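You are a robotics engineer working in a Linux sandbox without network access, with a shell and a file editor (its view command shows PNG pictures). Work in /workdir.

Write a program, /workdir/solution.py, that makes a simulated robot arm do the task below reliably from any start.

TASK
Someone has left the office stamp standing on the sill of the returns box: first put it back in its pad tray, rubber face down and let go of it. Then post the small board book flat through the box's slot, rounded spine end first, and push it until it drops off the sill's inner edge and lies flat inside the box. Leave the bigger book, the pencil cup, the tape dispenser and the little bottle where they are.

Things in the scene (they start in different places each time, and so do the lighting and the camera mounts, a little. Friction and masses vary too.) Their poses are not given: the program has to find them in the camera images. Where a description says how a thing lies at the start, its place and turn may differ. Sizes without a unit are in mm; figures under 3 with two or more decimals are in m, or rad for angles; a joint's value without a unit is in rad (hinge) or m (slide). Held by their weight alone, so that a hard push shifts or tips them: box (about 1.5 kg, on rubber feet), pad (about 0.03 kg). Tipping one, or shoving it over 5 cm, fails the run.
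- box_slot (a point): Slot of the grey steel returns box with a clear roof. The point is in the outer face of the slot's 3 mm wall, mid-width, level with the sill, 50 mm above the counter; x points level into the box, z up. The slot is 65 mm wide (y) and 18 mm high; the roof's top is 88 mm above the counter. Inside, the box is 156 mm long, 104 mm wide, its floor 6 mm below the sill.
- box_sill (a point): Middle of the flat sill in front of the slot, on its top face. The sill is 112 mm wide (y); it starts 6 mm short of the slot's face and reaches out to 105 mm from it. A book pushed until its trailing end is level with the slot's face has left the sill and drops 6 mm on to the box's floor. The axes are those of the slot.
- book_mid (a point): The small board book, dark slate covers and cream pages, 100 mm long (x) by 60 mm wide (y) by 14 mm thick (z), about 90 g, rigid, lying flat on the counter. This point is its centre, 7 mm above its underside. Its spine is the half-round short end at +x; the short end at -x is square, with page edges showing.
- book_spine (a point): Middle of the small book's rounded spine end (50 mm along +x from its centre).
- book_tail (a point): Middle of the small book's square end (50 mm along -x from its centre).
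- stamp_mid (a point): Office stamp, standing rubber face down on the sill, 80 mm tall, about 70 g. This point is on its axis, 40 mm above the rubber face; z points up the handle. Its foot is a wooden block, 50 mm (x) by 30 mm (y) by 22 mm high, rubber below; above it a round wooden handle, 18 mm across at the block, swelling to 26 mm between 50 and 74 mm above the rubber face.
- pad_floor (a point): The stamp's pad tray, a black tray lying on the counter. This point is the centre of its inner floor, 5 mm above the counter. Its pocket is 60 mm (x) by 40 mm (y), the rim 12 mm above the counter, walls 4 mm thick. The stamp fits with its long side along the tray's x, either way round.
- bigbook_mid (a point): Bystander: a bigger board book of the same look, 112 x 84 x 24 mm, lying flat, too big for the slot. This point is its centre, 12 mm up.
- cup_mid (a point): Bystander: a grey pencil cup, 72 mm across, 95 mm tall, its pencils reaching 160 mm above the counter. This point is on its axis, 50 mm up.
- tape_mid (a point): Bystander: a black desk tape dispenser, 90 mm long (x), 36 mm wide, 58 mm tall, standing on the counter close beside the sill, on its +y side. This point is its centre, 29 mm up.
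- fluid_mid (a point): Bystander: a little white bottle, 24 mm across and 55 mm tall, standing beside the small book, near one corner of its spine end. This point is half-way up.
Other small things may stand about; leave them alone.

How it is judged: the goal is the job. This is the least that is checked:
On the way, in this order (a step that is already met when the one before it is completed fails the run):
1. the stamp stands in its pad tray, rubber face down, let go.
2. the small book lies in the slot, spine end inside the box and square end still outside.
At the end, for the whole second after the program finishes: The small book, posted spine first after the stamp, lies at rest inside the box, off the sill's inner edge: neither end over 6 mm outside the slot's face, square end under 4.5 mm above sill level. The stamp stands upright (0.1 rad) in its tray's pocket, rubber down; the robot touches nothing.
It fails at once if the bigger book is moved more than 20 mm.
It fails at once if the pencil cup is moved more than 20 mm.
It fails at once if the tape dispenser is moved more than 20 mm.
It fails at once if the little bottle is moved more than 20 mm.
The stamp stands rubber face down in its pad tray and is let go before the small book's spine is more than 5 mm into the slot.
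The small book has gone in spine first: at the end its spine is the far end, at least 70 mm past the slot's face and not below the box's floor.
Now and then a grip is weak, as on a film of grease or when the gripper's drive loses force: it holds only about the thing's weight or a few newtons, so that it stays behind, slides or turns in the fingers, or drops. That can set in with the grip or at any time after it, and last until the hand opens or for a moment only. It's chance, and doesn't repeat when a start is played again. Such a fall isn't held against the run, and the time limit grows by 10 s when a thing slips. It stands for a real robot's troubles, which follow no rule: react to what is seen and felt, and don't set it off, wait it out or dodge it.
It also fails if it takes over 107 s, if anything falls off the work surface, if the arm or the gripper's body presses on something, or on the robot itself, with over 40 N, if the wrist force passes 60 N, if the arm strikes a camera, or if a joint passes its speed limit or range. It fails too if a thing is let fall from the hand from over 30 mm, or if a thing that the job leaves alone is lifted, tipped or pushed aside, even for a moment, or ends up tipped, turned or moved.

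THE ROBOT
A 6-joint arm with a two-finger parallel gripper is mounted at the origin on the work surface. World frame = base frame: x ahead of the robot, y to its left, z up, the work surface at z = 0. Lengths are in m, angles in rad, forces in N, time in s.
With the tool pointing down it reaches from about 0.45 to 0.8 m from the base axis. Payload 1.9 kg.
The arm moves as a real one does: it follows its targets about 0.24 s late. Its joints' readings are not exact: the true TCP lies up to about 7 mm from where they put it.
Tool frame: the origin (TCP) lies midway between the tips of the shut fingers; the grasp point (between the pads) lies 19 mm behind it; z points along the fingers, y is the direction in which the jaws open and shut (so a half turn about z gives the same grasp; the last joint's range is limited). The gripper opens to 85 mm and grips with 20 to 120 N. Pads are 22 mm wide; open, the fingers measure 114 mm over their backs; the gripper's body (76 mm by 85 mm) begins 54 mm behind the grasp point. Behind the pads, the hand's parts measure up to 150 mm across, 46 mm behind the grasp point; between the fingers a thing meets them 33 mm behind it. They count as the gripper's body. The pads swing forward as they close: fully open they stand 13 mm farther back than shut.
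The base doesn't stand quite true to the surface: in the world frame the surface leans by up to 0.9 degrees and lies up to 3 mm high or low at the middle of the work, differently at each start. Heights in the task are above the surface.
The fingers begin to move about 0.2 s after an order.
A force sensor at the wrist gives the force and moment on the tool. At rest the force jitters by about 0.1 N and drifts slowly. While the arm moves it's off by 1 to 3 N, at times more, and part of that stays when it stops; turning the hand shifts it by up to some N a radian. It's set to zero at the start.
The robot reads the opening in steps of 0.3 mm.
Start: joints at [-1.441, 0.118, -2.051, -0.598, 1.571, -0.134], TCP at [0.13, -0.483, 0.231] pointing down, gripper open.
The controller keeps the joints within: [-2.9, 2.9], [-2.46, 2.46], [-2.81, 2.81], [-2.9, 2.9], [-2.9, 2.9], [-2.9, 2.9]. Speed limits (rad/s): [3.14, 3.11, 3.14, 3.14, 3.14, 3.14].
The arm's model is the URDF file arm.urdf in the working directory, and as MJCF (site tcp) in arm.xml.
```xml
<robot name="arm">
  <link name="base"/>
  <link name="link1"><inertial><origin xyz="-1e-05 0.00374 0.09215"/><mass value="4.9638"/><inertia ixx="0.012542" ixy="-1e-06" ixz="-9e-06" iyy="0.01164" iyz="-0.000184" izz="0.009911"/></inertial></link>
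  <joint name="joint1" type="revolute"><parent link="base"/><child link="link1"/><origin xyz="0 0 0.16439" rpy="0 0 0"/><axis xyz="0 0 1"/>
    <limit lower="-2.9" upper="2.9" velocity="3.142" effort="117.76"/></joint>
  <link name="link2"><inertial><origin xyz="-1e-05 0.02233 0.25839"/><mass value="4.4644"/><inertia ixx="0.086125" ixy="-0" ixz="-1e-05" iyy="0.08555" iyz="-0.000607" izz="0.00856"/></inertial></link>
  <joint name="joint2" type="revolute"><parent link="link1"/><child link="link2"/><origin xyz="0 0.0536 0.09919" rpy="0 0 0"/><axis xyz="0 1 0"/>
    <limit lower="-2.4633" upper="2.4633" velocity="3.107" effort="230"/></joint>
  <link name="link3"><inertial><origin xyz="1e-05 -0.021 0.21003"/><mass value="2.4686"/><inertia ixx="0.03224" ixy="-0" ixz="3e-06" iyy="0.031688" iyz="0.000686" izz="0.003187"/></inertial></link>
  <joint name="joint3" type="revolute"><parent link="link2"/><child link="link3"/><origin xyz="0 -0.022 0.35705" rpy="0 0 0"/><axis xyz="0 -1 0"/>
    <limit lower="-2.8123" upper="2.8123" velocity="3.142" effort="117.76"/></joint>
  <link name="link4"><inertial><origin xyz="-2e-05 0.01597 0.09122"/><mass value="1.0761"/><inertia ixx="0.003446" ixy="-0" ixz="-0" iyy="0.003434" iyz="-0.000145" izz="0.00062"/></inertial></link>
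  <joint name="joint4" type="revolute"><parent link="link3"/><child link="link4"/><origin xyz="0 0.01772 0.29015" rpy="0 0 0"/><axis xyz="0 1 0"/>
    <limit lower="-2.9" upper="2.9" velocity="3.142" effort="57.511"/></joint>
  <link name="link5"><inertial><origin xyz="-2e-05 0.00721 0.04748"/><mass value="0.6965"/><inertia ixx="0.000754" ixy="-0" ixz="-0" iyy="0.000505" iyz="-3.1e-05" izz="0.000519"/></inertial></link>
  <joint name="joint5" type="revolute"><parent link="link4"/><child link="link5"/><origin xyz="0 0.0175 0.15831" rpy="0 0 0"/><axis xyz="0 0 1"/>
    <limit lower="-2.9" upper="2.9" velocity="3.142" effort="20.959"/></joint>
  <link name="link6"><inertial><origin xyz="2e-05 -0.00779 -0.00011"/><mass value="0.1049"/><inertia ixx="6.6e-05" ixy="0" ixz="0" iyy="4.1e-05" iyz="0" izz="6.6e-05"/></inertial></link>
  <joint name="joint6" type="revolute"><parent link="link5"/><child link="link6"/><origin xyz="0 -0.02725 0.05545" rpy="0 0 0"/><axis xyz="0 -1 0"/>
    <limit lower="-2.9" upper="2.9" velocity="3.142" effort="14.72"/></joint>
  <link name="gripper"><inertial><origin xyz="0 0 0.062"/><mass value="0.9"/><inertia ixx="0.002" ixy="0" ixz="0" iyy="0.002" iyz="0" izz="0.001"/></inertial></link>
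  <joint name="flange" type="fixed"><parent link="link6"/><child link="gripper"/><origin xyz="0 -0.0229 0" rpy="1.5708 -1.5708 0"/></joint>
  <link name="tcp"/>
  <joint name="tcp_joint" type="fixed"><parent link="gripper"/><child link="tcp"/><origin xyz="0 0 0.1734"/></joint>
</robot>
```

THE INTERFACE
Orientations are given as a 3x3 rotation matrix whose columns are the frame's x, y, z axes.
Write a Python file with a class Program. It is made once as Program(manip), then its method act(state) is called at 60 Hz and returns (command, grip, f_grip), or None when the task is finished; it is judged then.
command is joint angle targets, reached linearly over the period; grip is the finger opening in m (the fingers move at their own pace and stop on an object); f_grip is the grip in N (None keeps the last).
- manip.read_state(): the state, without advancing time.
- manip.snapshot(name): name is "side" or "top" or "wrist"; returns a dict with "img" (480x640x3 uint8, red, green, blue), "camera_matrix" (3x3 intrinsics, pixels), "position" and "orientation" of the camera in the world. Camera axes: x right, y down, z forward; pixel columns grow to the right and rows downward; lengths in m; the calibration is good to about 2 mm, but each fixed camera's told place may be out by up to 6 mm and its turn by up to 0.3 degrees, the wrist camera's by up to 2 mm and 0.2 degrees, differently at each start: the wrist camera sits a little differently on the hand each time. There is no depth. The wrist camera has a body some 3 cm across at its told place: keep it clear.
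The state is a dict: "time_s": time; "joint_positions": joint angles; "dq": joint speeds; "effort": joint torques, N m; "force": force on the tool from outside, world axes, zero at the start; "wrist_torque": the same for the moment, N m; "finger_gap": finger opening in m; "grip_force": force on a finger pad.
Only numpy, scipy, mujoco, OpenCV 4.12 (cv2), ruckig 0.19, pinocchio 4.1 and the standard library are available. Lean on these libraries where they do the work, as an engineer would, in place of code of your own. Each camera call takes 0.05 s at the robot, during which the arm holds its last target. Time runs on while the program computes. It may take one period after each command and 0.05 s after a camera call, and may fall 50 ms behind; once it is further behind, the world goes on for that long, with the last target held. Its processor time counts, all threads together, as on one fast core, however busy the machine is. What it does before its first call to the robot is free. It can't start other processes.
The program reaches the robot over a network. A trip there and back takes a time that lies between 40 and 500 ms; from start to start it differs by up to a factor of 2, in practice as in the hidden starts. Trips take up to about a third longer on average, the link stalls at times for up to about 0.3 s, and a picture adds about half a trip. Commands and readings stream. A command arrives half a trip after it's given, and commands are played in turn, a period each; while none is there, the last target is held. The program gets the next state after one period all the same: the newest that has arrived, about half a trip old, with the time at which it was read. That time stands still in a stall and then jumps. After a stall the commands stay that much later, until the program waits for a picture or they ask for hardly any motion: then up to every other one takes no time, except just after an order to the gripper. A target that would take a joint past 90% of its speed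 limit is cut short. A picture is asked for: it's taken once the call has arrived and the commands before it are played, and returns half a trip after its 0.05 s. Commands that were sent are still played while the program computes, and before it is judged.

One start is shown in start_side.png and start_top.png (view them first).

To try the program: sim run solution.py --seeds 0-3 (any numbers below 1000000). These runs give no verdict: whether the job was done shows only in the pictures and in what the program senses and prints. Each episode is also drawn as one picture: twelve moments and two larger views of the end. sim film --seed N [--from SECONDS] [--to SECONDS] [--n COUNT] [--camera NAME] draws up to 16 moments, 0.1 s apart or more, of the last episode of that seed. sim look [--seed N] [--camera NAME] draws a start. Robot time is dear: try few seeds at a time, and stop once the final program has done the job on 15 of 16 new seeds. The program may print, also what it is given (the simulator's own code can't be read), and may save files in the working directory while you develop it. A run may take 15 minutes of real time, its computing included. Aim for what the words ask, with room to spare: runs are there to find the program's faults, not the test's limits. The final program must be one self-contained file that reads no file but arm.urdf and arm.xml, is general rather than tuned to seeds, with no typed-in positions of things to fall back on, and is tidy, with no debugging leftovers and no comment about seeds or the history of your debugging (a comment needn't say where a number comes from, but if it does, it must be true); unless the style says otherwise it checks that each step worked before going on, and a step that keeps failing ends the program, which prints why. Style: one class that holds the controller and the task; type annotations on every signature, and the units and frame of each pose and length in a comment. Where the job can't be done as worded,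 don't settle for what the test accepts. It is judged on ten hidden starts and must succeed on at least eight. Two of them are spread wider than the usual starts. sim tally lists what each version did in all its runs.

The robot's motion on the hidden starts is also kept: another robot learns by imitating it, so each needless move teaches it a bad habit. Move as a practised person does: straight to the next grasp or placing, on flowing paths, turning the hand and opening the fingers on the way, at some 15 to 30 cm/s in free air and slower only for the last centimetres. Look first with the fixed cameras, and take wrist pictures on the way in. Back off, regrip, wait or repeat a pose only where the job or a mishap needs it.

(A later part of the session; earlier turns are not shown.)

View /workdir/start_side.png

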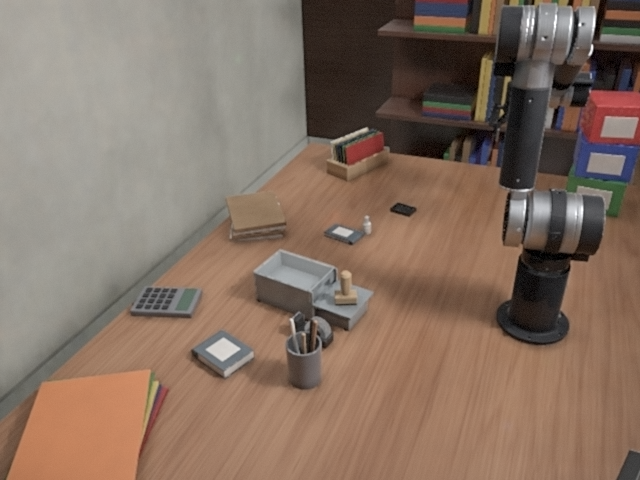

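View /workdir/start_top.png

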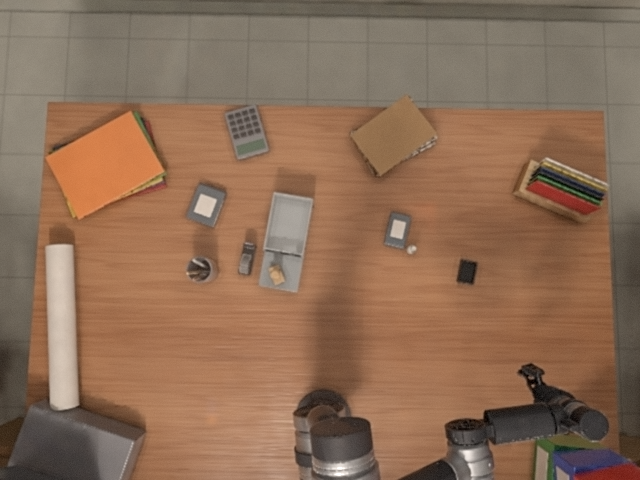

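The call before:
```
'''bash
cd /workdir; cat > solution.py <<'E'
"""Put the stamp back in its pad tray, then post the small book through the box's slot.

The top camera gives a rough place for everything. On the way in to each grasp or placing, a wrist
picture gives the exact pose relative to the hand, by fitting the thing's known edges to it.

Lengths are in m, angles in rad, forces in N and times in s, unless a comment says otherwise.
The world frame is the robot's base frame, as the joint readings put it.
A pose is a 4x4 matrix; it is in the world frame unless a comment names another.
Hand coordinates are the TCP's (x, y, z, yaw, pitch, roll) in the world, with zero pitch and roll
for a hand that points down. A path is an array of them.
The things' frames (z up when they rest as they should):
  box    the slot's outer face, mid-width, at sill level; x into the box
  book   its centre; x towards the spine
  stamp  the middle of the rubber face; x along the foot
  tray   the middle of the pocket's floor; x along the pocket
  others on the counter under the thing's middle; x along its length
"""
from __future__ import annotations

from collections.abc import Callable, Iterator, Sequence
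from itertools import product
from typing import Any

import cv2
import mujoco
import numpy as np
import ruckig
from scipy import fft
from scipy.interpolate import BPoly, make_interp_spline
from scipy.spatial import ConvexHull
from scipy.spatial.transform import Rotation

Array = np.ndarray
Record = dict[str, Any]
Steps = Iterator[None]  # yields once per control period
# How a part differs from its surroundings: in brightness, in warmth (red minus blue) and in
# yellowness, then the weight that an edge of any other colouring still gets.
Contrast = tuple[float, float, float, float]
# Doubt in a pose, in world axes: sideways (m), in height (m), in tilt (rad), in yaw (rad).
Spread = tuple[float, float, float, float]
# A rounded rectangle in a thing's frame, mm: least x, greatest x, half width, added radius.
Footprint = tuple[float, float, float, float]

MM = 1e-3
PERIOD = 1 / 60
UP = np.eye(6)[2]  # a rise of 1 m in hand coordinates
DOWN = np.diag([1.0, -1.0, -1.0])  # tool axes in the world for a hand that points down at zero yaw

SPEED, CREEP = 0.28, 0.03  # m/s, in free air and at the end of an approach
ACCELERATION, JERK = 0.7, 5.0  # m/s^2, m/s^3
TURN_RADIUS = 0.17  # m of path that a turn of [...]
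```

            found = self._best_fit(self._picture("wrist"), name, self._resting_poses(name, centre), spread, reach=110)
            pose, support = max((pose, support), found, key=lambda fit: fit[1])
        if support < LEAST_FIT:
            raise RuntimeError(f"the {name} is nowhere to be seen")
        self.poses[name] = pose

    def _overlook(self, point: Array) -> Array:
        """Tool pose that has the wrist camera look straight down on a world point, from within the arm's reach."""
        bearing = np.arctan2(point[1], point[0])
        yaw = np.clip(self.target[3], bearing - 2.4, bearing + 2.4)
        eye = np.r_[point[:2] * np.clip(np.hypot(*point[:2]), 0.45, 0.7) / np.hypot(*point[:2]), point[2] + 0.37]
        camera = self._frame(self._pose([0, 0, 0], yaw - np.pi / 2)[:3, :3] @ DOWN, eye)
        return self._shifted(camera @ np.linalg.inv(self.mount), 0, ahead=-0.02)

    def _resting_poses(self, name: str, point: Array) -> list[Array]:
        """The ways a thing can rest at a world point of the counter, or on top of something near it."""
        if name == "book":
            rests = [self._pose([0, 0, 0.007])]
        else:  # upright, or on a long or a short side of its foot and on its handle
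            rests = [np.eye(4), self._frame(Rotation.from_euler("x", 92, degrees=True).as_matrix(), [0, 0.04, 0.016]),
                     self._frame(Rotation.from_euler("y", 103, degrees=True).as_matrix(), [-0.04, 0, 0.0293])]
        levels = [point[2]]
        for other in ("box", "bigbook"):
            x, y, _ = self._apply(np.linalg.inv(self.poses[other]), point) / MM
            levels += [self.poses[other][2, 3] + top * MM for footprint, top in COLUMNS[other]
                       if self._outside(footprint, x, y) < 100]
        return [self._pose([*point[:2], level], yaw) @ rest
                for level, yaw, rest in product(levels, np.radians(range(0, 360, 12)), rests)]

    # ---- Motion ----

    def _wait(self, seconds: float) -> Steps:
        for _ in range(round(seconds / PERIOD)):
            yield

    def _travel(self, goal: Array, rise: float = 0.0, opening: float | None = None, speed: float = SPEED) -> Steps:
        """Go straight up by rise, then to a tool pose on the lowest arch that clears everything."""
        start, end = self.target + rise * UP, self._coordinates(goal)
        gap = WIDTH[self.held] if self.held else max(self.opening, opening or 0)
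        basis = BPoly(np.eye(6)[:, None], [0, 1])(np.linspace(0, 1, 41))
        progress = basis[:, 3:].sum(axis=1, keepdims=True)
        path = start + progress * (end - start)
        radius = np.linalg.norm(path[:, :2], axis=1, keepdims=True)
        bulge = max(0, min(0.45, radius[0, 0], radius[-1, 0]) - radius.min())  # keeps the hand off the base
        path[:, :2] *= 1 + bulge * np.sin(np.pi * progress) / radius
        wanted = np.minimum(MARGIN, self._clearance(np.array([start, end]), gap).min(axis=0) - 0.003)
        floor = np.full(len(path), -np.inf)  # the least height of the TCP along the way
        for height in np.arange(min(start[2], end[2]), 0.32, 0.01):
            path[:, 2] = height
            blocked = (self._clearance(path, gap) < wanted).any(axis=1)
            floor[blocked] = height + 0.005
            if not blocked.any():
                break
        lifts = 0.06 * np.linalg.norm((end - start)[:2]) + np.arange(0, 0.3, 0.01)
        arches = np.array([(start[2], start[2] + a, start[2] + a, end[2] + b, end[2] + b, end[2])
                           for a, b in product(lifts, lifts)]) @ basis.T
        costs = 100 * np.maximum(floor - arches, 0)[:, 3:-3].max(axis=1) + arches.max(axis=1) + arches.mean(axis=1)
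        path[:, 2] = arches[costs.argmin()]
        yield from self._follow(np.vstack([self.target, path]), speed, opening=opening)

    def _glide(self, controls: Sequence[Array], speed: float, creep: float = 0.0, may_touch: bool = False) -> Steps:
        """Follow the Bezier curve from here by way of these tool poses."""
        points = np.array([self.target] + [self._coordinates(pose) for pose in controls])
        yield from self._follow(BPoly(points[:, None], [0, 1])(np.linspace(0, 1, 40)), speed, creep, may_touch)

    def _follow(self, path: Array, speed: float, creep: float = 0.0, may_touch: bool = False,
                opening: float | None = None) -> Steps:
        """Move along a path at speed (m/s), the last creep metres slowly, setting the opening on the way.

        Meeting something ends the move, and is a mishap unless may_touch. So is losing the held thing.
        """
        strides = np.linalg.norm(np.diff(path, axis=0) * np.repeat([1, TURN_RADIUS], 3), axis=1)
        along = np.r_[0, np.cumsum(np.maximum(strides, 1e-9))]
        curve, length = make_interp_spline(along, path, k=1), along[-1]
        planner, now, out = ruckig.Ruckig(1, PERIOD), ruckig.InputParameter(1), ruckig.OutputParameter(1)
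        now.max_acceleration, now.max_jerk = [ACCELERATION], [JERK]
        legs = [(length, 0.0, CREEP if creep else speed)]  # end of the leg, speed there, top speed
        if creep and length > creep + 0.005:
            legs.insert(0, (length - creep, CREEP, speed))
        lost = None
        while legs:
            now.target_position, now.target_velocity, now.max_velocity = ([value] for value in legs[0])
            if planner.update(now, out) != ruckig.Result.Working:
                legs.pop(0)
            out.pass_to_input(now)
            previous = self.target
            self._command(curve(min(out.new_position[0], length)))
            if opening is not None and out.new_position[0] > 0.4 * length:
                self.opening = opening
            yield
            heading = (self.target - previous)[:3] / (np.linalg.norm((self.target - previous)[:3]) + 1e-9)
            if (self.free_force - self.state["force"]) @ heading > BUMP_FORCE:
                reached = self._forward(self.state["joint_positions"])
                self._command(self._coordinates(self._moved(reached, -MM * heading)))
                if not may_touch:
                    raise RuntimeError("the hand met something on its way")
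                break
            if self.held and self.state["finger_gap"] < WIDTH[self.held] - 0.006:
                lost, self.held, self.opening, opening = self.held, None, OPENING[self.held], None
                self.dropped_at = self._forward(self.state["joint_positions"])[:3, 3]
                now.control_interface, legs = ruckig.ControlInterface.Velocity, [(length, 0.0, speed)]
        if lost:
            raise RuntimeError(f"the {lost} slipped from the fingers")

    def _command(self, target: Array) -> None:
        self.joints, self.target = self._inverse(target, self.joints), target

    def _forward(self, joints: Array) -> Array:
        self.arm_data.qpos[:] = joints
        mujoco.mj_kinematics(self.arm, self.arm_data)
        return self._frame(self.arm_data.site_xmat[0].reshape(3, 3), self.arm_data.site_xpos[0])

    def _inverse(self, target: Array, joints: Array) -> Array:
        """Joint angles for hand coordinates close to those of the given joint angles."""
        goal, jacobian = self._tool(target), np.zeros((6, 6))
        for _ in range(3):
            error = self._difference(goal, self._forward(joints))
            mujoco.mj_comPos(self.arm, self.arm_data)
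            mujoco.mj_jacSite(self.arm, self.arm_data, jacobian[:3], jacobian[3:], 0)
            joints = joints + np.linalg.solve(jacobian.T @ jacobian + 1e-6 * np.eye(6), jacobian.T @ error)
        return joints

    def _reachable(self, stops: Sequence[Array]) -> bool:
        """Whether the arm can pass through these hand coordinates, clear of joint limits and singular poses."""
        joints = self.joints
        for start, end in zip(stops, stops[1:]):
            for target in np.linspace(start, end, 2 + int(np.abs((end - start) * np.repeat([20, 5], 3)).max())):
                joints = self._inverse(target, joints)
                if not (-2.65 < joints[2] < -0.45 and abs(joints[3]) < 2.0 and abs(joints[4] - np.pi / 2) < 1.1
                        and abs(joints[5]) < TWIST_LIMIT):
                    return False
        return True

    def _clearance(self, path: Array, gap: float, ignore: Sequence[str] = (), above: float = -np.inf) -> Array:
        """Room left by hand, camera, wrist and load: a row per path point, a column per obstacle whose top is above a height."""
        half, back = gap / 2 / MM, self._setback(gap) / MM
        balls = [(x, side * (half + out), -back - z, radius) for side in (-1, 1)  # tool frame, mm
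                 for x, out, z, radius in ((-6, 3, 5, 5), (6, 3, 5, 5), (0, 5, 26, 12), (0, 10, 56, 20))]
        balls += [(0, -50, -78, 25), (0, 50, -78, 25), (0, 0, -98, 45), (0, 0, -135, 45), (*self.mount[:3, 3] / MM, 20)]
        if self.held:
            balls += [(*point / MM, 0) for point in self._apply(self.in_hand, CARRIED[self.held] * MM)]
        balls = np.array(balls) * MM
        axes = Rotation.from_euler("ZYX", path[:, 3:]).as_matrix() @ DOWN
        bearing = self._bearing(path)
        across = np.c_[-np.sin(bearing), np.cos(bearing), np.zeros(len(path))]
        link = np.cross(axes[:, :, 2], across)
        link /= np.linalg.norm(link, axis=1, keepdims=True)
        wrist = [path[:, :3] - WRIST_LENGTH * axes[:, :, 2] - a * link - b * across
                 for a, b in ((0, 0), (0.1, 0), (LINK_LENGTH, 0), (LINK_LENGTH, 0.045), (LINK_LENGTH, 0.09))]
        centres = np.concatenate([path[:, None, :3] + balls[:, :3] @ axes.transpose(0, 2, 1), np.stack(wrist, axis=1)], axis=1)
        radii = np.r_[balls[:, 3], np.full(len(wrist), 0.043)]
        room = []
        for name in sorted(self.poses.keys() - {self.held, *ignore}):
            x, y, z = np.moveaxis(self._apply(np.linalg.inv(self.poses[name]), centres) / MM, -1, 0)
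            for footprint, top in COLUMNS[name]:
                if self.poses[name][2, 3] + top * MM > above:
                    room.append((self._distance(self._outside(footprint, x, y), z - top) * MM - radii).min(axis=1))
        return np.stack(room, axis=1)

    def _room_around(self, point: Array) -> float:
        """Distance over the counter from a world point to the nearest thing other than the stamp."""
        return min(self._outside(footprint, *self._apply(np.linalg.inv(self.poses[name]), point)[:2] / MM) * MM
                   for name in self.poses.keys() - {"counter", "stamp"} for footprint, _ in COLUMNS[name])

    # ---- Finding things in the top picture ----

    def _picture(self, camera: str) -> Record:
        """A view: the picture as (brightness, warmth, yellowness), the camera's matrix and pose, and the hand's pose."""
        shot = self.manip.snapshot(camera)
        self.state = self.manip.read_state()
        self.free_force = self.state["force"]
        image = shot["img"].astype(np.float32)
        red, green = (image[::8, ::8, :2] - image[::8, ::8, 2:]).reshape(-1, 2).T
        wood = red >= np.percentile(red, 60)
        hue = green[wood].sum() / max(red[wood].sum(), 1)  # the counter's, which is given zero yellowness
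        mix = np.float32([[0.299, 0.587, 0.114], [1, 0, -1], [-4 * hue, 4, 4 * hue - 4]])
        view = {"colour": cv2.transform(image, mix), "matrix": shot["camera_matrix"],
                "pose": self._frame(shot["orientation"], shot["position"])}
        if camera == "wrist":
            view["tool"] = view["pose"] @ np.linalg.inv(self.told_mount)
            view["pose"] = view["tool"] @ self.mount
            view["fingers"] = self._fingers(self.state["finger_gap"])
        return view

    def _survey(self) -> None:
        """Find every thing's rough pose by matching its look in plan views of the arm's working area."""
        view = self._picture("top")
        corner, size = np.array([0.2, -0.64]), (176, 320)  # world x and y of the first cell; cells along x and y
        low, high, sill = (self._plan(view, height, corner, size) for height in (0.014, 0.065, 0.075))
        free = np.ones(size[::-1], bool)
        cells = np.dstack([*np.meshgrid(*(c + CELL * np.arange(n) for c, n in zip(corner, size))), np.zeros(free.shape)])

        def near(name: str, spots: Sequence[tuple[float, float]], radius: float) -> Array:
            """The cells within a radius of some spots in a thing's frame."""
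            local = self._apply(np.linalg.inv(self.poses[name]), cells)
            return np.any([np.hypot(local[..., 0] - x, local[..., 1] - y) < radius for x, y in spots], axis=0)

        def find(name: str, plan: Array, height: float, degrees: Sequence[float], allowed: Array, least: float) -> None:
            """Set a thing's pose, its origin at this height, from the best match at these yaws."""
            cell, yaw, score = self._match(plan, name, np.radians(degrees), allowed)
            if len(degrees) > 3:
                close = np.linalg.norm(cells - cells[cell], axis=2) < 2 * CELL
                cell, yaw, score = self._match(plan, name, yaw + np.radians(range(-6, 7, 2)), close)
            if score < least:
                raise RuntimeError(f"the top camera does not show the {name}")
            self.poses[name] = self._pose([*cells[cell][:2], height], yaw)
            local = self._apply(np.linalg.inv(self.poses[name]), cells) / MM
            outside = self._outside(LOOKS[name][0][0], local[..., 0], local[..., 1])
            free[outside < 15] = False
            low[outside < 3] = 0

        find("box", high, 0.05, range(-66, 67, 6), free, 0.5)
        find("stamp", sill - [1, 0], 0.05, range(0, 180, 15), near("box", [(-0.055, 0)], 0.045), 0.1)
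        heading = np.degrees(self._yaw(self.poses["box"]))
        find("tape", low, 0.0, heading + np.array([-6, 0, 6]), near("box", [(-0.045, 0.1)], 0.03), -np.inf)
        find("bigbook", low, 0.0, range(0, 180, 15), free, 0.5)
        find("book", low, 0.007, range(0, 360, 12), free, 0.5)
        find("bottle", low, 0.0, [0], near("book", list(product((-0.048, 0.048), (-0.053, 0.053))), 0.018), -np.inf)
        if self._within("book", "bottle")[0, 3] < 0:  # the bottle stands at the spine's end
            self.poses["book"] = self.poses["book"] @ self._pose([0, 0, 0], np.pi)
        find("tray", low, 0.005, range(0, 180, 12), free, 0.4)
        find("cup", high, 0.0, [0], free, 0.2)

    def _plan(self, view: Record, height: float, corner: Array, size: tuple[int, int]) -> Array:
        """(Greyness, log brightness) against the counter, on a level grid at a height; columns go along world x."""
        grid = np.array([[CELL, 0, corner[0]], [0, CELL, corner[1]], [0, 0, height], [0, 0, 1]])
        plan = cv2.warpPerspective(cv2.GaussianBlur(view["colour"], (0, 0), 0.6),
                                   view["matrix"] @ np.linalg.inv(view["pose"])[:3] @ grid, size,
                                   flags=cv2.INTER_LINEAR | cv2.WARP_INVERSE_MAP, borderMode=cv2.BORDER_REPLICATE)
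        brightness, warmth = plan[..., 0], plan[..., 1] / (plan[..., 0] + 10)
        around = cv2.resize(cv2.medianBlur(np.clip(brightness[::3, ::3], 1, 255).astype(np.uint8), 21), size)
        return np.dstack([np.clip((0.8 - warmth / np.median(warmth)) / 0.6, 0, 1),
                          np.clip(np.log((brightness + 1) / around), -1, 0.5)])

    def _match(self, plan: Array, name: str, yaws: Array, allowed: Array) -> tuple[tuple[int, int], float, float]:
        """The allowed cell and the yaw where a thing's look has the least squared error, and a score of at most 1."""
        footprint = x0, x1, half, radius = LOOKS[name][0][0]
        n = int((np.hypot(max(-x0, x1), half) + radius + 16) * MM / CELL) + 1
        left, top, width, height = cv2.boundingRect(allowed.astype(np.uint8))
        layers = np.pad(np.dstack([plan, (plan ** 2).sum(axis=2)]), ((n, n), (n, n), (0, 0)))
        window = layers[top:top + height + 2 * n, left:left + width + 2 * n].transpose(2, 0, 1)
        shape = [fft.next_fast_len(side, real=True) for side in window.shape[1:]]
        spectrum = fft.rfft2(window.astype(np.float32), shape)
        v, u = np.mgrid[n:-n - 1:-1, n:-n - 1:-1] * CELL / MM
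        scores = []
        for yaw in yaws:
            x, y = u * np.cos(yaw) + v * np.sin(yaw), v * np.cos(yaw) - u * np.sin(yaw)
            look = np.zeros((2, *x.shape))
            for patch, colour in LOOKS[name]:
                look += np.clip(0.5 - self._outside(patch, x, y) / 6, 0, 1) * (np.reshape(colour, (2, 1, 1)) - look)
            kernel = np.array([*2 * look, -1.0 * (self._outside(footprint, x, y) < 14)]) / (look ** 2).sum()
            score = fft.irfft2((fft.rfft2(kernel.astype(np.float32), shape) * spectrum).sum(axis=0), shape)
            scores.append(score[2 * n:2 * n + height, 2 * n:2 * n + width])
        scores = np.where(allowed[top:top + height, left:left + width], scores, -1e3)
        best, row, column = np.unravel_index(scores.argmax(), scores.shape)
        return (top + row, left + column), yaws[best], scores[best, row, column]

    # ---- Measuring poses from the edges in a wrist picture ----

    def _calibrate_mount(self) -> None:
        """Correct the wrist camera's place on the hand from where it sees the open pads."""
        view = self._picture("wrist")
        view["tool"], view["fingers"] = self._forward(self.state["joint_positions"]), []
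        self.told_mount = self.mount = np.linalg.inv(view["tool"]) @ view["pose"]
        seen, support = self._fit(view, "pads", view["tool"], (0.002, 0.002, 1e-5, 1e-5))
        offset = (np.linalg.inv(view["tool"]) @ seen)[:3, 3]  # tool frame
        if support > GOOD_FIT and np.linalg.norm(offset) < 0.003:
            self.mount = self._moved(self.told_mount, -offset)

    def _locate(self, view: Record, name: str, guesses: Sequence[Array], spread: Spread,
                behind: str | None = None, reach: int = 28) -> None:
        pose, support = self._best_fit(view, name, guesses, spread, behind, reach)
        if support < LEAST_FIT:
            raise RuntimeError(f"the wrist camera does not show the {name} where it should be")
        self.poses[name] = pose

    def _best_fit(self, view: Record, name: str, guesses: Sequence[Array], spread: Spread,
                  behind: str | None = None, reach: int = 28) -> tuple[Array, float]:
        """Slide each guessed pose to its best place in the picture, then fit the likeliest. See _fit."""
        small = cv2.pyrDown(view["colour"])
        slopes = np.stack([cv2.Sobel(small, -1, 1, 0, scale=0.25), cv2.Sobel(small, -1, 0, 1, scale=0.25)], axis=2)
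        slopes /= 10 + np.hypot(slopes[:, :, :1], slopes[:, :, 1:])
        slopes = np.pad(slopes.reshape(*small.shape[:2], 6), ((reach, reach), (reach, reach), (0, 0)))

        def ranked(poses: Sequence[Array], steps: int) -> list[Array]:
            slid = [self._slide(view, slopes, name, pose, behind, steps) for pose in poses]
            return [pose for _, pose in sorted(slid, key=lambda entry: -entry[0])]

        likely = ranked(guesses, reach)
        if reach > 40:  # a long slide changes the perspective
            likely = ranked([turned for pose in likely[:10] for turned in self._turned(pose, (-5, 0, 5))], 10)
        best = guesses[0], 0.0
        for guess in likely[:8]:
            best = max(best, self._fit(view, name, guess, spread, behind), key=lambda fit: fit[1])
            if best[1] > 0.93:
                break
        return best

    def _slide(self, view: Record, slopes: Array, name: str, pose: Array, behind: str | None,
               reach: int) -> tuple[float, Array]:
        """Shift a pose level, by up to reach half-size pixels, to where most slopes agree with its outline."""
        points, pixels, normals, contrasts = (rows[::2] for rows in self._outline(view, name, pose, behind))
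        if len(points) < 8:
            return -np.inf, pose
        first = (len(slopes) - len(view["colour"]) // 2) // 2 - reach  # the slopes are padded all round
        votes = np.zeros((2 * reach + 1,) * 2, np.float32)
        for (u, v), normal, contrast in zip(np.rint(pixels / 2).astype(int) + first, normals, contrasts):
            votes += slopes[v:v + len(votes), u:u + len(votes)] @ np.float32(np.outer(normal, contrast[:3]).ravel())
        _, best, _, spot = cv2.minMaxLoc(votes)
        middle, eye = self._apply(pose, points.mean(axis=0)), view["pose"][:3, 3]
        pixel = self._project(view, middle) + 2 * (np.array(spot) - reach)
        ray = view["pose"][:3, :3] @ np.linalg.solve(view["matrix"], [*pixel, 1])
        return best / len(points), self._moved(pose, eye + ray * (middle[2] - eye[2]) / ray[2] - middle)

    def _fit(self, view: Record, name: str, guess: Array, spread: Spread,
             behind: str | None = None) -> tuple[Array, float]:
        """The pose near a guess whose outline best fits the picture, and the share of its edge points found.

        behind names a thing that may hide part of it.
        """
        prior = np.diag(np.repeat(spread, [2, 1, 2, 1]) ** -2.0)
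        pose = guess
        for reach in (9.0, 5.0, 2.5):  # pixels
            points, pixels, normals, contrasts = self._outline(view, name, pose, behind)
            if len(points) < 20:
                return guess, 0.0
            offsets, found = self._edge_offsets(view, pixels, normals, contrasts, reach)
            wanted = (normals * pixels).sum(axis=1) + offsets
            for scale in reach / np.arange(2, 6):  # robust Gauss-Newton steps
                world = self._apply(pose, points)
                nudged = (self._project(view, world + 1e-5 * np.eye(4, 3)[:, None]) * normals).sum(axis=2)
                error, slope = wanted - nudged[3], (nudged[:3] - nudged[3]).T / 1e-5
                jacobian = np.c_[slope, np.cross(world - pose[:3, 3], slope)]
                weighted = jacobian.T * found / (1 + (error / scale) ** 2) ** 2
                step = np.linalg.solve(weighted @ jacobian + prior, weighted @ error + prior @ self._difference(guess, pose))
                pose = self._frame(Rotation.from_rotvec(step[3:]).as_matrix() @ pose[:3, :3], pose[:3, 3] + step[:3])
        return pose, float(np.mean(found & (np.abs(error) < 1.5)))

    def _outline(self, view: Record, name: str, pose: Array, behind: str | None) -> tuple[Array, Array, Array, Array]:
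        """A thing's visible outline: points in its own frame, their pixels, inward normals in the picture, contrasts."""
        shape, eye = self.shapes[name], view["pose"][:3, 3]
        points, _, _, first, second = shape["edges"]
        sight = points - self._apply(np.linalg.inv(pose), eye)
        on_rim = (sight * first).sum(axis=1) * (sight * second).sum(axis=1) < 0
        points, tangents, inward = shape["edges"][:3, on_rim]
        world = self._apply(pose, np.array([points, points + MM * tangents, points + MM * inward]))
        pixels, ahead, inside = self._project(view, world)
        normals = (ahead - pixels)[:, ::-1] * [1, -1]
        lengths = np.linalg.norm(normals, axis=1)
        normals *= (np.sign((normals * (inside - pixels)).sum(axis=1)) / (lengths + 1e-9))[:, None]
        keep = (lengths > 0.5) & ((pixels > 6) & (pixels < np.subtract(view["colour"].shape[1::-1], 7))).all(axis=1)
        # Pose, solids, margin, and how far along the line of sight they count (1 is at the point).
        # The stamp's edges do not show against the stamp itself.
        blockers = [(pose, shape["solids"], -0.2 * MM, 2 if name == "stamp" else 1), (view["tool"], view["fingers"], MM, 1)]
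        if behind:
            blockers.append((self.poses[behind], self.shapes[behind]["solids"], 2 * MM, 1))
        for frame, solids, margin, depth in blockers:
            ends = self._apply(np.linalg.inv(frame), np.vstack([eye, world[0]]))
            for planes in solids:
                heights = ends @ planes[:, :3].T + planes[:, 3] - margin
                approach = heights[0] - heights[1:]
                crossing = heights[0] / np.where(approach == 0, 1e-12, approach)
                keep &= (np.where(approach >= 0, crossing, 0).max(axis=1)
                         > np.where(approach < 0, crossing, depth).min(axis=1, initial=depth))
        return points[keep], pixels[keep], normals[keep], shape["contrasts"][on_rim][keep]

    @staticmethod
    def _edge_offsets(view: Record, pixels: Array, normals: Array, contrasts: Array, reach: float) -> tuple[Array, Array]:
        """How many pixels along each normal the best-matching edge lies, and whether there is one within reach."""
        across = np.arange(-reach - 1, reach + 1.25, 0.5)
        line = pixels[:, None] + across[:, None] * normals[:, None]
        along = normals[:, None, ::-1] * [1, -1]
        profile = np.mean([cv2.remap(view["colour"], np.float32(line + k * along), None, cv2.INTER_CUBIC)
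                           for k in range(-2, 3)], axis=0)
        slope = profile[:, 2:] - profile[:, :-2]
        strength = np.hypot(slope[..., 0], np.linalg.norm(slope[..., 1:] * (contrasts[:, None, 1:3] != 0), axis=2))
        agreement = np.maximum((slope * contrasts[:, None, :3]).sum(axis=2), contrasts[:, 3:] * strength)
        before, middle, after = strength[:, :-2], strength[:, 1:-1], strength[:, 2:]
        score = middle * agreement[:, 1:-1] * ((middle > before) & (middle >= after)) * np.exp(-(across[2:-2] / reach) ** 2)
        peak = np.arange(len(pixels)), score.argmax(axis=1)
        bend = np.minimum(before[peak] - 2 * middle[peak] + after[peak], -1e-6)
        found = score[peak] > 6
        return found * (across[2:-2][peak[1]] + 0.25 * (before[peak] - after[peak]) / bend), found

    # ---- Shapes: given in mm in the thing's own frame, stored in m ----

    def _build_shapes(self) -> dict[str, Record]:
        block, rim, line = self._block, self._rim, self._line
        darker, lighter = (-1, 0, 0, 0), (1, 0, 0, 0)
        arc = np.linspace(0, np.pi, 9)
        book = np.vstack([[(43 + 7 * np.sin(a), y, 7 * np.cos(a)) for a, y in product(arc, (-30, 30))],
                          block((-50,), (-30, 30), (-7, 7))])
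        foot = block((-25, 25), (-15, 15), (2.5, 22))  # the wood above the rubber
        handle = np.array([(r * np.cos(a), r * np.sin(a), z) for (r, z), a in
                           product(((9, 22), (13, 50), (13, 74), (10, 80)), np.radians(range(0, 360, 30)))])
        tray = block((-34, 34), (-24, 24), (-5, 7))
        sill = block((-105, -6), (-56, 56), (-4, 0))
        walls = [block((0, 163), (-56, 56), (-47, 35)), block((-6, 0), (52, 56), (-47, 35)), block((-6, 0), (-56, -52), (-47, 35))]
        pad = [(side * (6.2 + 4.6 * np.sin(a)), -17.7 + 4.6 * np.cos(a)) for side, a in product((-1, 1), arc[:5])]
        pads = [np.array([(x, side * y, z) for (x, z), y in product(pad + [(-10.8, -50), (10.8, -50)], (42.6, 49))])
                for side in (-1, 1)]  # fully open, in the tool frame
        pad_rims = [edge for corners in pads for edge in rim(corners, 1.2)
                    if abs(edge[0, 1]) < 43 * MM or edge[0, 2] > -24 * MM]  # the rest lies against the finger
        parts = {  # the convex solids, and the edges with their contrasts
            "pads": (pads, [(pad_rims, darker)]),
            "box": ([sill, *walls], [(rim(sill), (0, -1, 0, 0.3)), (line([(-6, -50), (-6, 50)], 0), lighter),
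                                     (line([(0, 50), (0, -50)], 35), lighter),
                                     (line([(3, -52), (159, -52), (159, 52), (3, 52), (3, -52)], 35), darker)]),
            "stamp": ([foot, handle], [(rim(foot) + rim(handle, 2), (0.2, 0.5, 1, 0.5))]),
            "tray": ([tray], [(rim(tray), (-0.5, -1, 0, 0.2)),
                              (line([(-30, -20), (30, -20), (30, 20), (-30, 20), (-30, -20)], 7), darker)]),
            "book": ([book], [(rim(book), (-0.4, -1, 0, 0.35)),
                              (line([(-29, -18), (21, -18), (21, 18), (-29, 18), (-29, -18)], 7), lighter)]),
        }
        return {name: {"solids": [self._planes(corners) for corners in solids],
                       "edges": np.stack([edge for edges, _ in groups for edge in edges], axis=1),
                       "contrasts": np.array([contrast for edges, contrast in groups for _ in edges], float)}
                for name, (solids, groups) in parts.items()}

    def _fingers(self, gap: float) -> list[Array]:
        """The solids of pads, fingers and knuckles in the tool frame, at an opening in m."""
        half, tip = gap / 2 / MM, -self._setback(gap) / MM
        sizes = ((11, (0.5, 7), (0, 40)), (8, (6, 15), (8, 40)), (19, (1, 36), (38, 60)))
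        return [self._planes(self._block((-x, x), side * (half + np.array(ys)), tip - np.array(zs)))
                for (x, ys, zs), side in product(sizes, (-1, 1))]

    @staticmethod
    def _block(xs: Sequence[float], ys: Sequence[float], zs: Sequence[float]) -> Array:
        return np.array(list(product(xs, ys, zs)), float)

    @staticmethod
    def _planes(corners: Array) -> Array:
        return np.unique(ConvexHull(corners).equations.round(6), axis=0) * [1, 1, 1, MM]

    def _rim(self, corners: Array, spacing: float = 3.0) -> list[Array]:
        """Points along the edges of a convex solid."""
        hull, points = ConvexHull(corners), []
        for face, neighbours in enumerate(hull.neighbors):
            for other in neighbours[neighbours > face]:
                first, second = hull.equations[[face, other], :3]
                start, end = corners[np.intersect1d(hull.simplices[face], hull.simplices[other])]
                if first @ second < 0.9999:
                    points += self._edge(start, end, spacing, -first - second, first, second)
        return points

    def _line(self, corners: Sequence[tuple[float, float]], height: float) -> list[Array]:
        """Points along a level line that is seen from any side; its contrast is that of its left."""
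        corners, up = np.c_[corners, np.full(len(corners), height)], UP[:3]
        return [point for start, end in zip(corners, corners[1:])
                for point in self._edge(start, end, 3.0, np.cross(up, end - start), up, -up)]

    @staticmethod
    def _edge(start: Array, end: Array, spacing: float, inward: Array, first: Array, second: Array) -> list[Array]:
        """Points along an edge, each as rows: position, tangent, inward direction, the two faces' normals."""
        length = np.linalg.norm(end - start)
        count = round(length / spacing) if length > 2 else 0
        return [np.array([(start + (end - start) * (k + 0.5) / count) * MM, (end - start) / length,
                          inward / np.linalg.norm(inward), first, second])
                for k in (range(1, count - 1) if count > 3 else range(count))]

    # ---- Geometry ----

    @staticmethod
    def _frame(rotation: Array, position: Sequence[float]) -> Array:
        pose = np.eye(4)
        pose[:3, :3], pose[:3, 3] = rotation, position
        return pose

    def _pose(self, position: Sequence[float], yaw: float = 0.0) -> Array:
        return self._frame(Rotation.from_rotvec([0, 0, yaw]).as_matrix(), position)

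    def _moved(self, pose: Array, shift: Array) -> Array:
        return self._frame(pose[:3, :3], pose[:3, 3] + shift)

    def _turned(self, pose: Array, degrees: Sequence[float]) -> list[Array]:
        """A pose turned on the spot about the vertical, by each of these angles."""
        return [self._pose(pose[:3, 3], turn) @ self._frame(pose[:3, :3], [0, 0, 0]) for turn in np.radians(degrees)]

    def _shifted(self, tool: Array, up: float, ahead: float = 0.0) -> Array:
        """A tool pose moved up, and level towards the camera's side."""
        yaw = self._yaw(tool)
        return self._moved(tool, np.array([ahead * np.cos(yaw), ahead * np.sin(yaw), up]))

    def _within(self, frame: str, name: str) -> Array:
        """One thing's pose in another's frame."""
        return np.linalg.inv(self.poses[frame]) @ self.poses[name]

    def _leaning(self, lean: float) -> Array:
        """Tool pose at the origin of a level frame, fingers down and leaning towards its x."""
        return self._tool(np.array([0, 0, 0, 0, -lean, 0]))

    def _fingertips(self, lean: float, gap: float) -> Array:
        """Like _leaning, but with the fingertips, at this opening, TIP_HEIGHT above the origin."""
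        return (self._pose([0, 0, TIP_HEIGHT + 0.011 * np.sin(abs(lean))]) @ self._leaning(lean)
                @ self._pose([0, 0, self._setback(gap)]))

    @staticmethod
    def _setback(gap: float) -> float:
        """How far behind the TCP the fingertips stand at an opening: they swing on links."""
        return 0.0572 - np.sqrt(0.0575 ** 2 - (gap / 2 - 0.0057) ** 2)

    def _tool(self, coordinates: Array) -> Array:
        return self._frame(Rotation.from_euler("ZYX", coordinates[3:]).as_matrix() @ DOWN, coordinates[:3])

    def _coordinates(self, tool: Array) -> Array:
        """Hand coordinates for a tool pose, with the nearest yaw that the last joint allows."""
        coordinates = np.r_[tool[:3, 3], Rotation.from_matrix(tool[:3, :3] @ DOWN).as_euler("ZYX")]
        twist = self._twist(coordinates[None])[0]
        coordinates[3] += twist - np.clip((twist + np.pi) % (2 * np.pi) - np.pi, -TWIST_LIMIT, TWIST_LIMIT)
        return coordinates

    @staticmethod
    def _bearing(path: Array) -> Array:
        """The first joint's angles along a path."""
        wrist = path[:, :3] + WRIST_LENGTH * Rotation.from_euler("ZYX", path[:, 3:]).as_matrix()[:, :, 2]
        return np.arctan2(wrist[:, 1], wrist[:, 0]) - np.arcsin(ARM_OFFSET / np.hypot(wrist[:, 0], wrist[:, 1]))

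    def _twist(self, path: Array) -> Array:
        """The last joint's angles along a path, for a hand that points about down."""
        return self._bearing(path) - path[:, 3]

    @staticmethod
    def _yaw(pose: Array) -> float:
        return np.arctan2(pose[1, 0], pose[0, 0])

    @staticmethod
    def _apply(pose: Array, points: Array) -> Array:
        return points @ pose[:3, :3].T + pose[:3, 3]

    @staticmethod
    def _difference(goal: Array, pose: Array) -> Array:
        """The shift and the rotation vector, in world axes, that take a pose to a goal."""
        return np.r_[goal[:3, 3] - pose[:3, 3], Rotation.from_matrix(goal[:3, :3] @ pose[:3, :3].T).as_rotvec()]

    @staticmethod
    def _project(view: Record, points: Array) -> Array:
        """The pixels of world points."""
        rays = (points - view["pose"][:3, 3]) @ view["pose"][:3, :3] @ view["matrix"].T
        return rays[..., :2] / np.maximum(rays[..., 2:], MM)

    def _outside(self, footprint: Footprint, x: Array, y: Array) -> Array:
        """Signed distance from a footprint, all in mm in the thing's frame."""
        x0, x1, half, radius = footprint
        return self._distance(np.maximum(x0 - x, x - x1), np.abs(y) - half) - radius

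    @staticmethod
    def _distance(first: Array, second: Array) -> Array:
        """Signed distance from a square corner, given those from its two faces."""
        return np.hypot(np.maximum(first, 0), np.maximum(second, 0)) + np.minimum(np.maximum(first, second), 0)
E
python - <<'E'
from ed import *
s=open('dev.py').read()
s=rep(s,'''    def _fit(s,view,name,guess,spread,behind=None,*a,**k):
        r=super()._fit(view,name,guess,spread,behind,*a,**k)
        s.fits.append(dict(k=view['k'],name=name,guess=guess,spread=spread,behind=behind,poses=dict(s.poses),pose=r[0],q=r[1]));return r
''','''    inner=False
    def _fit(s,view,name,guess,spread,behind=None):
        r=super()._fit(view,name,guess,spread,behind)
        if not s.inner: s.fits.append(dict(k=view['k'],name=name,guess=guess,spread=spread,behind=behind,poses=dict(s.poses),pose=r[0],q=r[1]))
        return r
    def _best_fit(s,view,name,guesses,spread,behind=None,reach=28):
        s.inner=True;r=super()._best_fit(view,name,guesses,spread,behind,reach);s.inner=False
        s.fits.append(dict(k=view['k'],name=name,guess=guesses[len(guesses)//2],guesses=guesses,reach=reach,spread=spread,behind=behind,poses=dict(s.poses),pose=r[0],q=r[1]));return r
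''')
s=rep(s,"            except Exception: pass\n","""            except Exception: pass
            e=[]
            for st,x,g,nm in s.log:
                if '_insert_book' in nm and g==0 and s.ins is not None:
                    T=np.linalg.inv(s.ins[0])@s._forward(st['joint_positions'])@s.ins[1];sp=(T@[.045,0,0,1])[:3]*1000
                    if sp[0]>-5: e.append(sp)
            if e: e=np.array(e);print('entry y %.1f..%.1f  z %.1f..%.1f'%(e[:,1].min(),e[:,1].max(),e[:,2].min()-7,e[:,2].max()-7),'max F %.1f'%max(np.linalg.norm(l[0]['force']) for l in s.log),'twist %.2f'%max(abs(l[0]['joint_positions'][5]) for l in s.log))
""")
s=rep(s,"    def act(","""    ins=None
    def _insert_book(s):
        s.ins=(s.poses['box'],s.in_hand);yield from super()._insert_book()
    def act(""")
open('dev.py','w').write(s)
s=open('rv.py').read()
s=rep(s,"""    for v in r['views']: v['colour']=cv2.transform(v['img'].astype('f4'),np.float32([[0.299, 0.587, 0.114], [1, 0, -1]]))
""","""    p=blank();p.told_mount=p.mount=np.eye(4)
    class M:
        def snapshot(s,c): return dict(img=s.img,camera_matrix=None,orientation=np.eye(3),position=np.zeros(3))
        def read_state(s): return dict(force=0)
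    p.manip=M()
    for v in r['views']:
        p.manip.img=v['img'];v['colour']=p._picture('top')['colour']
        if 'fingers' in v: v['fingers']=[f['planes'] if isinstance(f,dict) else f for f in v['fingers']]
""")
open('rv.py','w').write(s)
E
sed -i 's/p._roll(/p._twist(/' t4.py; python t4.py | cut -c1-230; python - <<'E'
from rv import *
import time
p=blank()
for n in('36465','30371'):
    r=loadrec(n)
    for f in r['fits'][1:]:
        p.poses=f['poses'];t=time.process_time();T,q=p._best_fit(r['views'][f['k']],f['name'],[f['guess']],f['spread'],f['behind']);print(f['k'],f['name'],round(f['q'],2),round(q,2),show(np.linalg.inv(f['pose'])@T),round(time.process_time()-t,3))
E
```

```text
0  box 0.89 box 0.89 stamp 0.82 stamp 0.82 tape 0.46 bigbook 0.89 bigbook 0.89 book 0.89 book 0.90 bottle 0.50/0.04 tray 0.84/0.47 tray 0.85 cup 0.71/0.37 0.83 [47. 49.] [-61.   3. 136.] [-2.52] [0.98 0.17]
1  box 0.89 box 0.89 stamp 0.58 stamp 0.60 tape 0.54 bigbook 0.93 bigbook 0.93 book 0.90 book 0.92 bottle 0.81/0.04 tray 0.86/0.40 tray 0.86 cup 0.72/0.43 0.45 [40. 53.] [-71. -17. 102.] [-2.49] [0.98 0.17]
2  box 0.85 box 0.86 stamp 0.74 stamp 0.75 tape 0.24 bigbook 0.93 bigbook 0.93 book 0.86 book 0.87 bottle 0.21/0.04 tray 0.81/0.49 tray 0.82 cup 0.61/0.40 0.43 [52. 50.] [-75.  -1. 102.] [-2.45] [0.98 0.17]
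3  box 0.83 box 0.85 stamp 0.59 stamp 0.59 tape 0.44 bigbook 0.90 bigbook 0.93 book 0.87 book 0.88 bottle 0.56/0.28 tray 0.85/0.52 tray 0.85 cup 0.64/0.30 0.57 [46. 44.] [-60.   4.  39.] [-2.1] [0.98 0.17]
4  box 0.90 box 0.91 stamp 0.79 stamp 0.79 tape 0.61 bigbook 0.94 bigbook 0.94 book 0.93 book 0.94 bottle 0.76/0.03 tray 0.85/0.48 tray 0.85 cup 0.71/0.49 0.55 [46. 44.] [-57.  -4.  93.] [-0.2] [-1.  0.]
5  box 0.84 box 0.86 stamp 0.69 stamp 0.69 tape 0.22 bigbook 0.89 bigbook 0.92 book 0.92 book 0.93 bottle 0.63/0.05 tray 0.81/0.53 tray 0.81 cup 0.67/0.37 0.65 [48. 53.] [-57.   0.  19.] [2.44] [0.98 0.17]
6  box 0.91 box 0.92 stamp 0.71 stamp 0.72 tape 0.72 bigbook 0.93 bigbook 0.95 book 0.91 book 0.91 bottle 0.64/0.02 tray 0.81/0.59 tray 0.82 cup 0.75/0.40 0.46 [50. 51.] [-59. -20.  90.] [-1.22] [0.98 0.17]
7  box 0.83 box 0.84 stamp 0.59 stamp 0.59 tape 0.44 bigbook 0.93 bigbook 0.93 book 0.94 book 0.94 bottle 0.70/0.04 tray 0.82/0.51 tray 0.83 cup 0.71/0.32 0.72 [44. 53.] [-57.   2.  68.] [2.5] [0.98 0.17]
8  box 0.88 box 0.88 stamp 0.68 stamp 0.68 tape 0.44 bigbook 0.91 bigbook 0.91 book 0.93 book 0.93 bottle 0.71/0.04 tray 0.86/0.48 tray 0.87 cup 0.69/0.36 0.37 [44. 52.] [-59.  12.  76.] [-2.72] [0.98 0.17]
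9  box 0.88 box 0.89 stamp 0.65 stamp 0.65 tape 0.41 bigbook 0.91 bigbook 0.92 book 0.93 book 0.93 bottle 0.72/0.04 tray 0.87/0.48 tray 0.87 cup 0.65/0.37 0.53 [48. 54.] [-60.   6. -12.] [1.89] [0.98 0.17]
10  box 0.87 box 0.88 stamp 0.65 stamp 0.65 tape 0.62 bigbook 0.92 bigbook 0.93 book 0.90 book 0.92 bottle 0.62/0.03 tray 0.84/0.63 tray 0.84 cup 0.66/0.41 0.4 [43. 53.] [-65. -20.  16.] [-2.05] [0.98 0.17]
11  box 0.86 box 0.87 stamp 0.75 stamp 0.76 tape 0.48 bigbook 0.94 bigbook 0.94 book 0.93 book 0.94 bottle 0.88/0.04 tray 0.86/0.43 tray 0.86 cup 0.66/0.35 0.42 [48. 49.] [-60.  -9.  59.] [-1.27] [0.98 0.17]
12  box 0.87 box 0.87 stamp 0.80 stamp 0.80 tape 0.02 bigbook 0.92 bigbook 0.93 book 0.88 book 0.89 bottle 0.51/0.04 tray 0.82/0.51 tray 0.82 cup 0.58/0.29 0.72 [49. 47.] [-54.   5.  29.] [-1.43] [0.98 0.17]
13  box 0.86 box 0.88 stamp 0.66 stamp 0.67 tape 0.58 bigbook 0.92 bigbook 0.93 book 0.88 book 0.88 bottle 0.65/0.29 tray 0.85/0.49 tray 0.85 cup 0.65/0.40 0.76 [56. 64.] [-66. -16.  81.] [0.62] [0.98 0.17]
14  box 0.83 box 0.85 stamp 0.68 stamp 0.68 tape 0.22 bigbook 0.86 bigbook 0.88 book 0.90 book 0.90 bottle 0.70/0.03 tray 0.78/0.51 tray 0.78 cup 0.64/0.32 0.53 [46. 45.] [-60.  -8.  -1.] [-1.86] [0.98 0.17]
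15  box 0.90 box 0.90 stamp 0.70 stamp 0.71 tape 0.58 bigbook 0.93 bigbook 0.93 book 0.93 book 0.93 bottle 0.72/0.04 tray 0.81/0.54 tray 0.82 cup 0.67/0.31 0.49 [44. 59.] [-68.   3. 125.] [2.71] [0.98 0.17]
2 box 0.99 0.99 -0.0 -0.0 -0.0 -0.0 0.0 -0.0 0.076
2 stamp 0.94 0.96 0.1 -0.1 -0.0 -0.0 0.0 -0.9 0.038
3 stamp 0.94 0.96 0.1 -0.1 -0.1 -0.1 -0.0 1.2 0.046
3 tray 0.99 0.99 -0.0 0.0 0.0 -0.0 -0.0 -0.0 0.036
4 stamp 0.9 0.89 -0.2 -0.6 -0.9 -1.0 0.5 0.3 0.037
5 book 1.0 1.0 0.0 -0.0 -0.0 -0.0 -0.0 -0.0 0.056
6 book 0.99 0.99 0.0 -0.0 0.0 -0.0 -0.0 0.0 0.039
6 box 1.0 1.0 -0.0 -0.0 0.0 -0.0 0.0 -0.0 0.059
7 book 0.93 0.93 -0.0 0.0 0.0 0.0 -0.0 0.0 0.042
8 book 0.87 0.87 -0.0 -0.0 -0.0 -0.0 0.0 -0.0 0.058
2 box 0.97 0.97 -0.0 0.0 -0.0 0.0 0.0 0.0 0.06
2 stamp 0.99 1.0 0.0 -0.2 -0.0 -0.0 -0.0 0.8 0.037
3 stamp 0.73 0.86 -0.3 -0.1 0.5 -0.2 0.3 1.6 0.04
3 tray 0.91 0.91 0.0 0.0 -0.1 0.0 0.0 0.0 0.043
4 stamp 0.79 0.72 0.1 -1.0 0.3 -0.6 -0.1 -0.1 0.041
5 book 1.0 1.0 -0.0 -0.0 -0.0 0.0 0.0 -0.0 0.046
6 book 0.92 0.93 0.0 0.0 0.0 0.0 -0.0 0.0 0.031
6 box 0.97 0.97 0.0 0.0 -0.0 0.0 0.0 0.0 0.056
7 book 0.93 0.93 -0.0 0.0 0.0 -0.0 0.0 0.0 0.039
8 book 0.92 0.91 -0.0 -0.0 0.0 0.0 -0.0 0.0 0.042
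```

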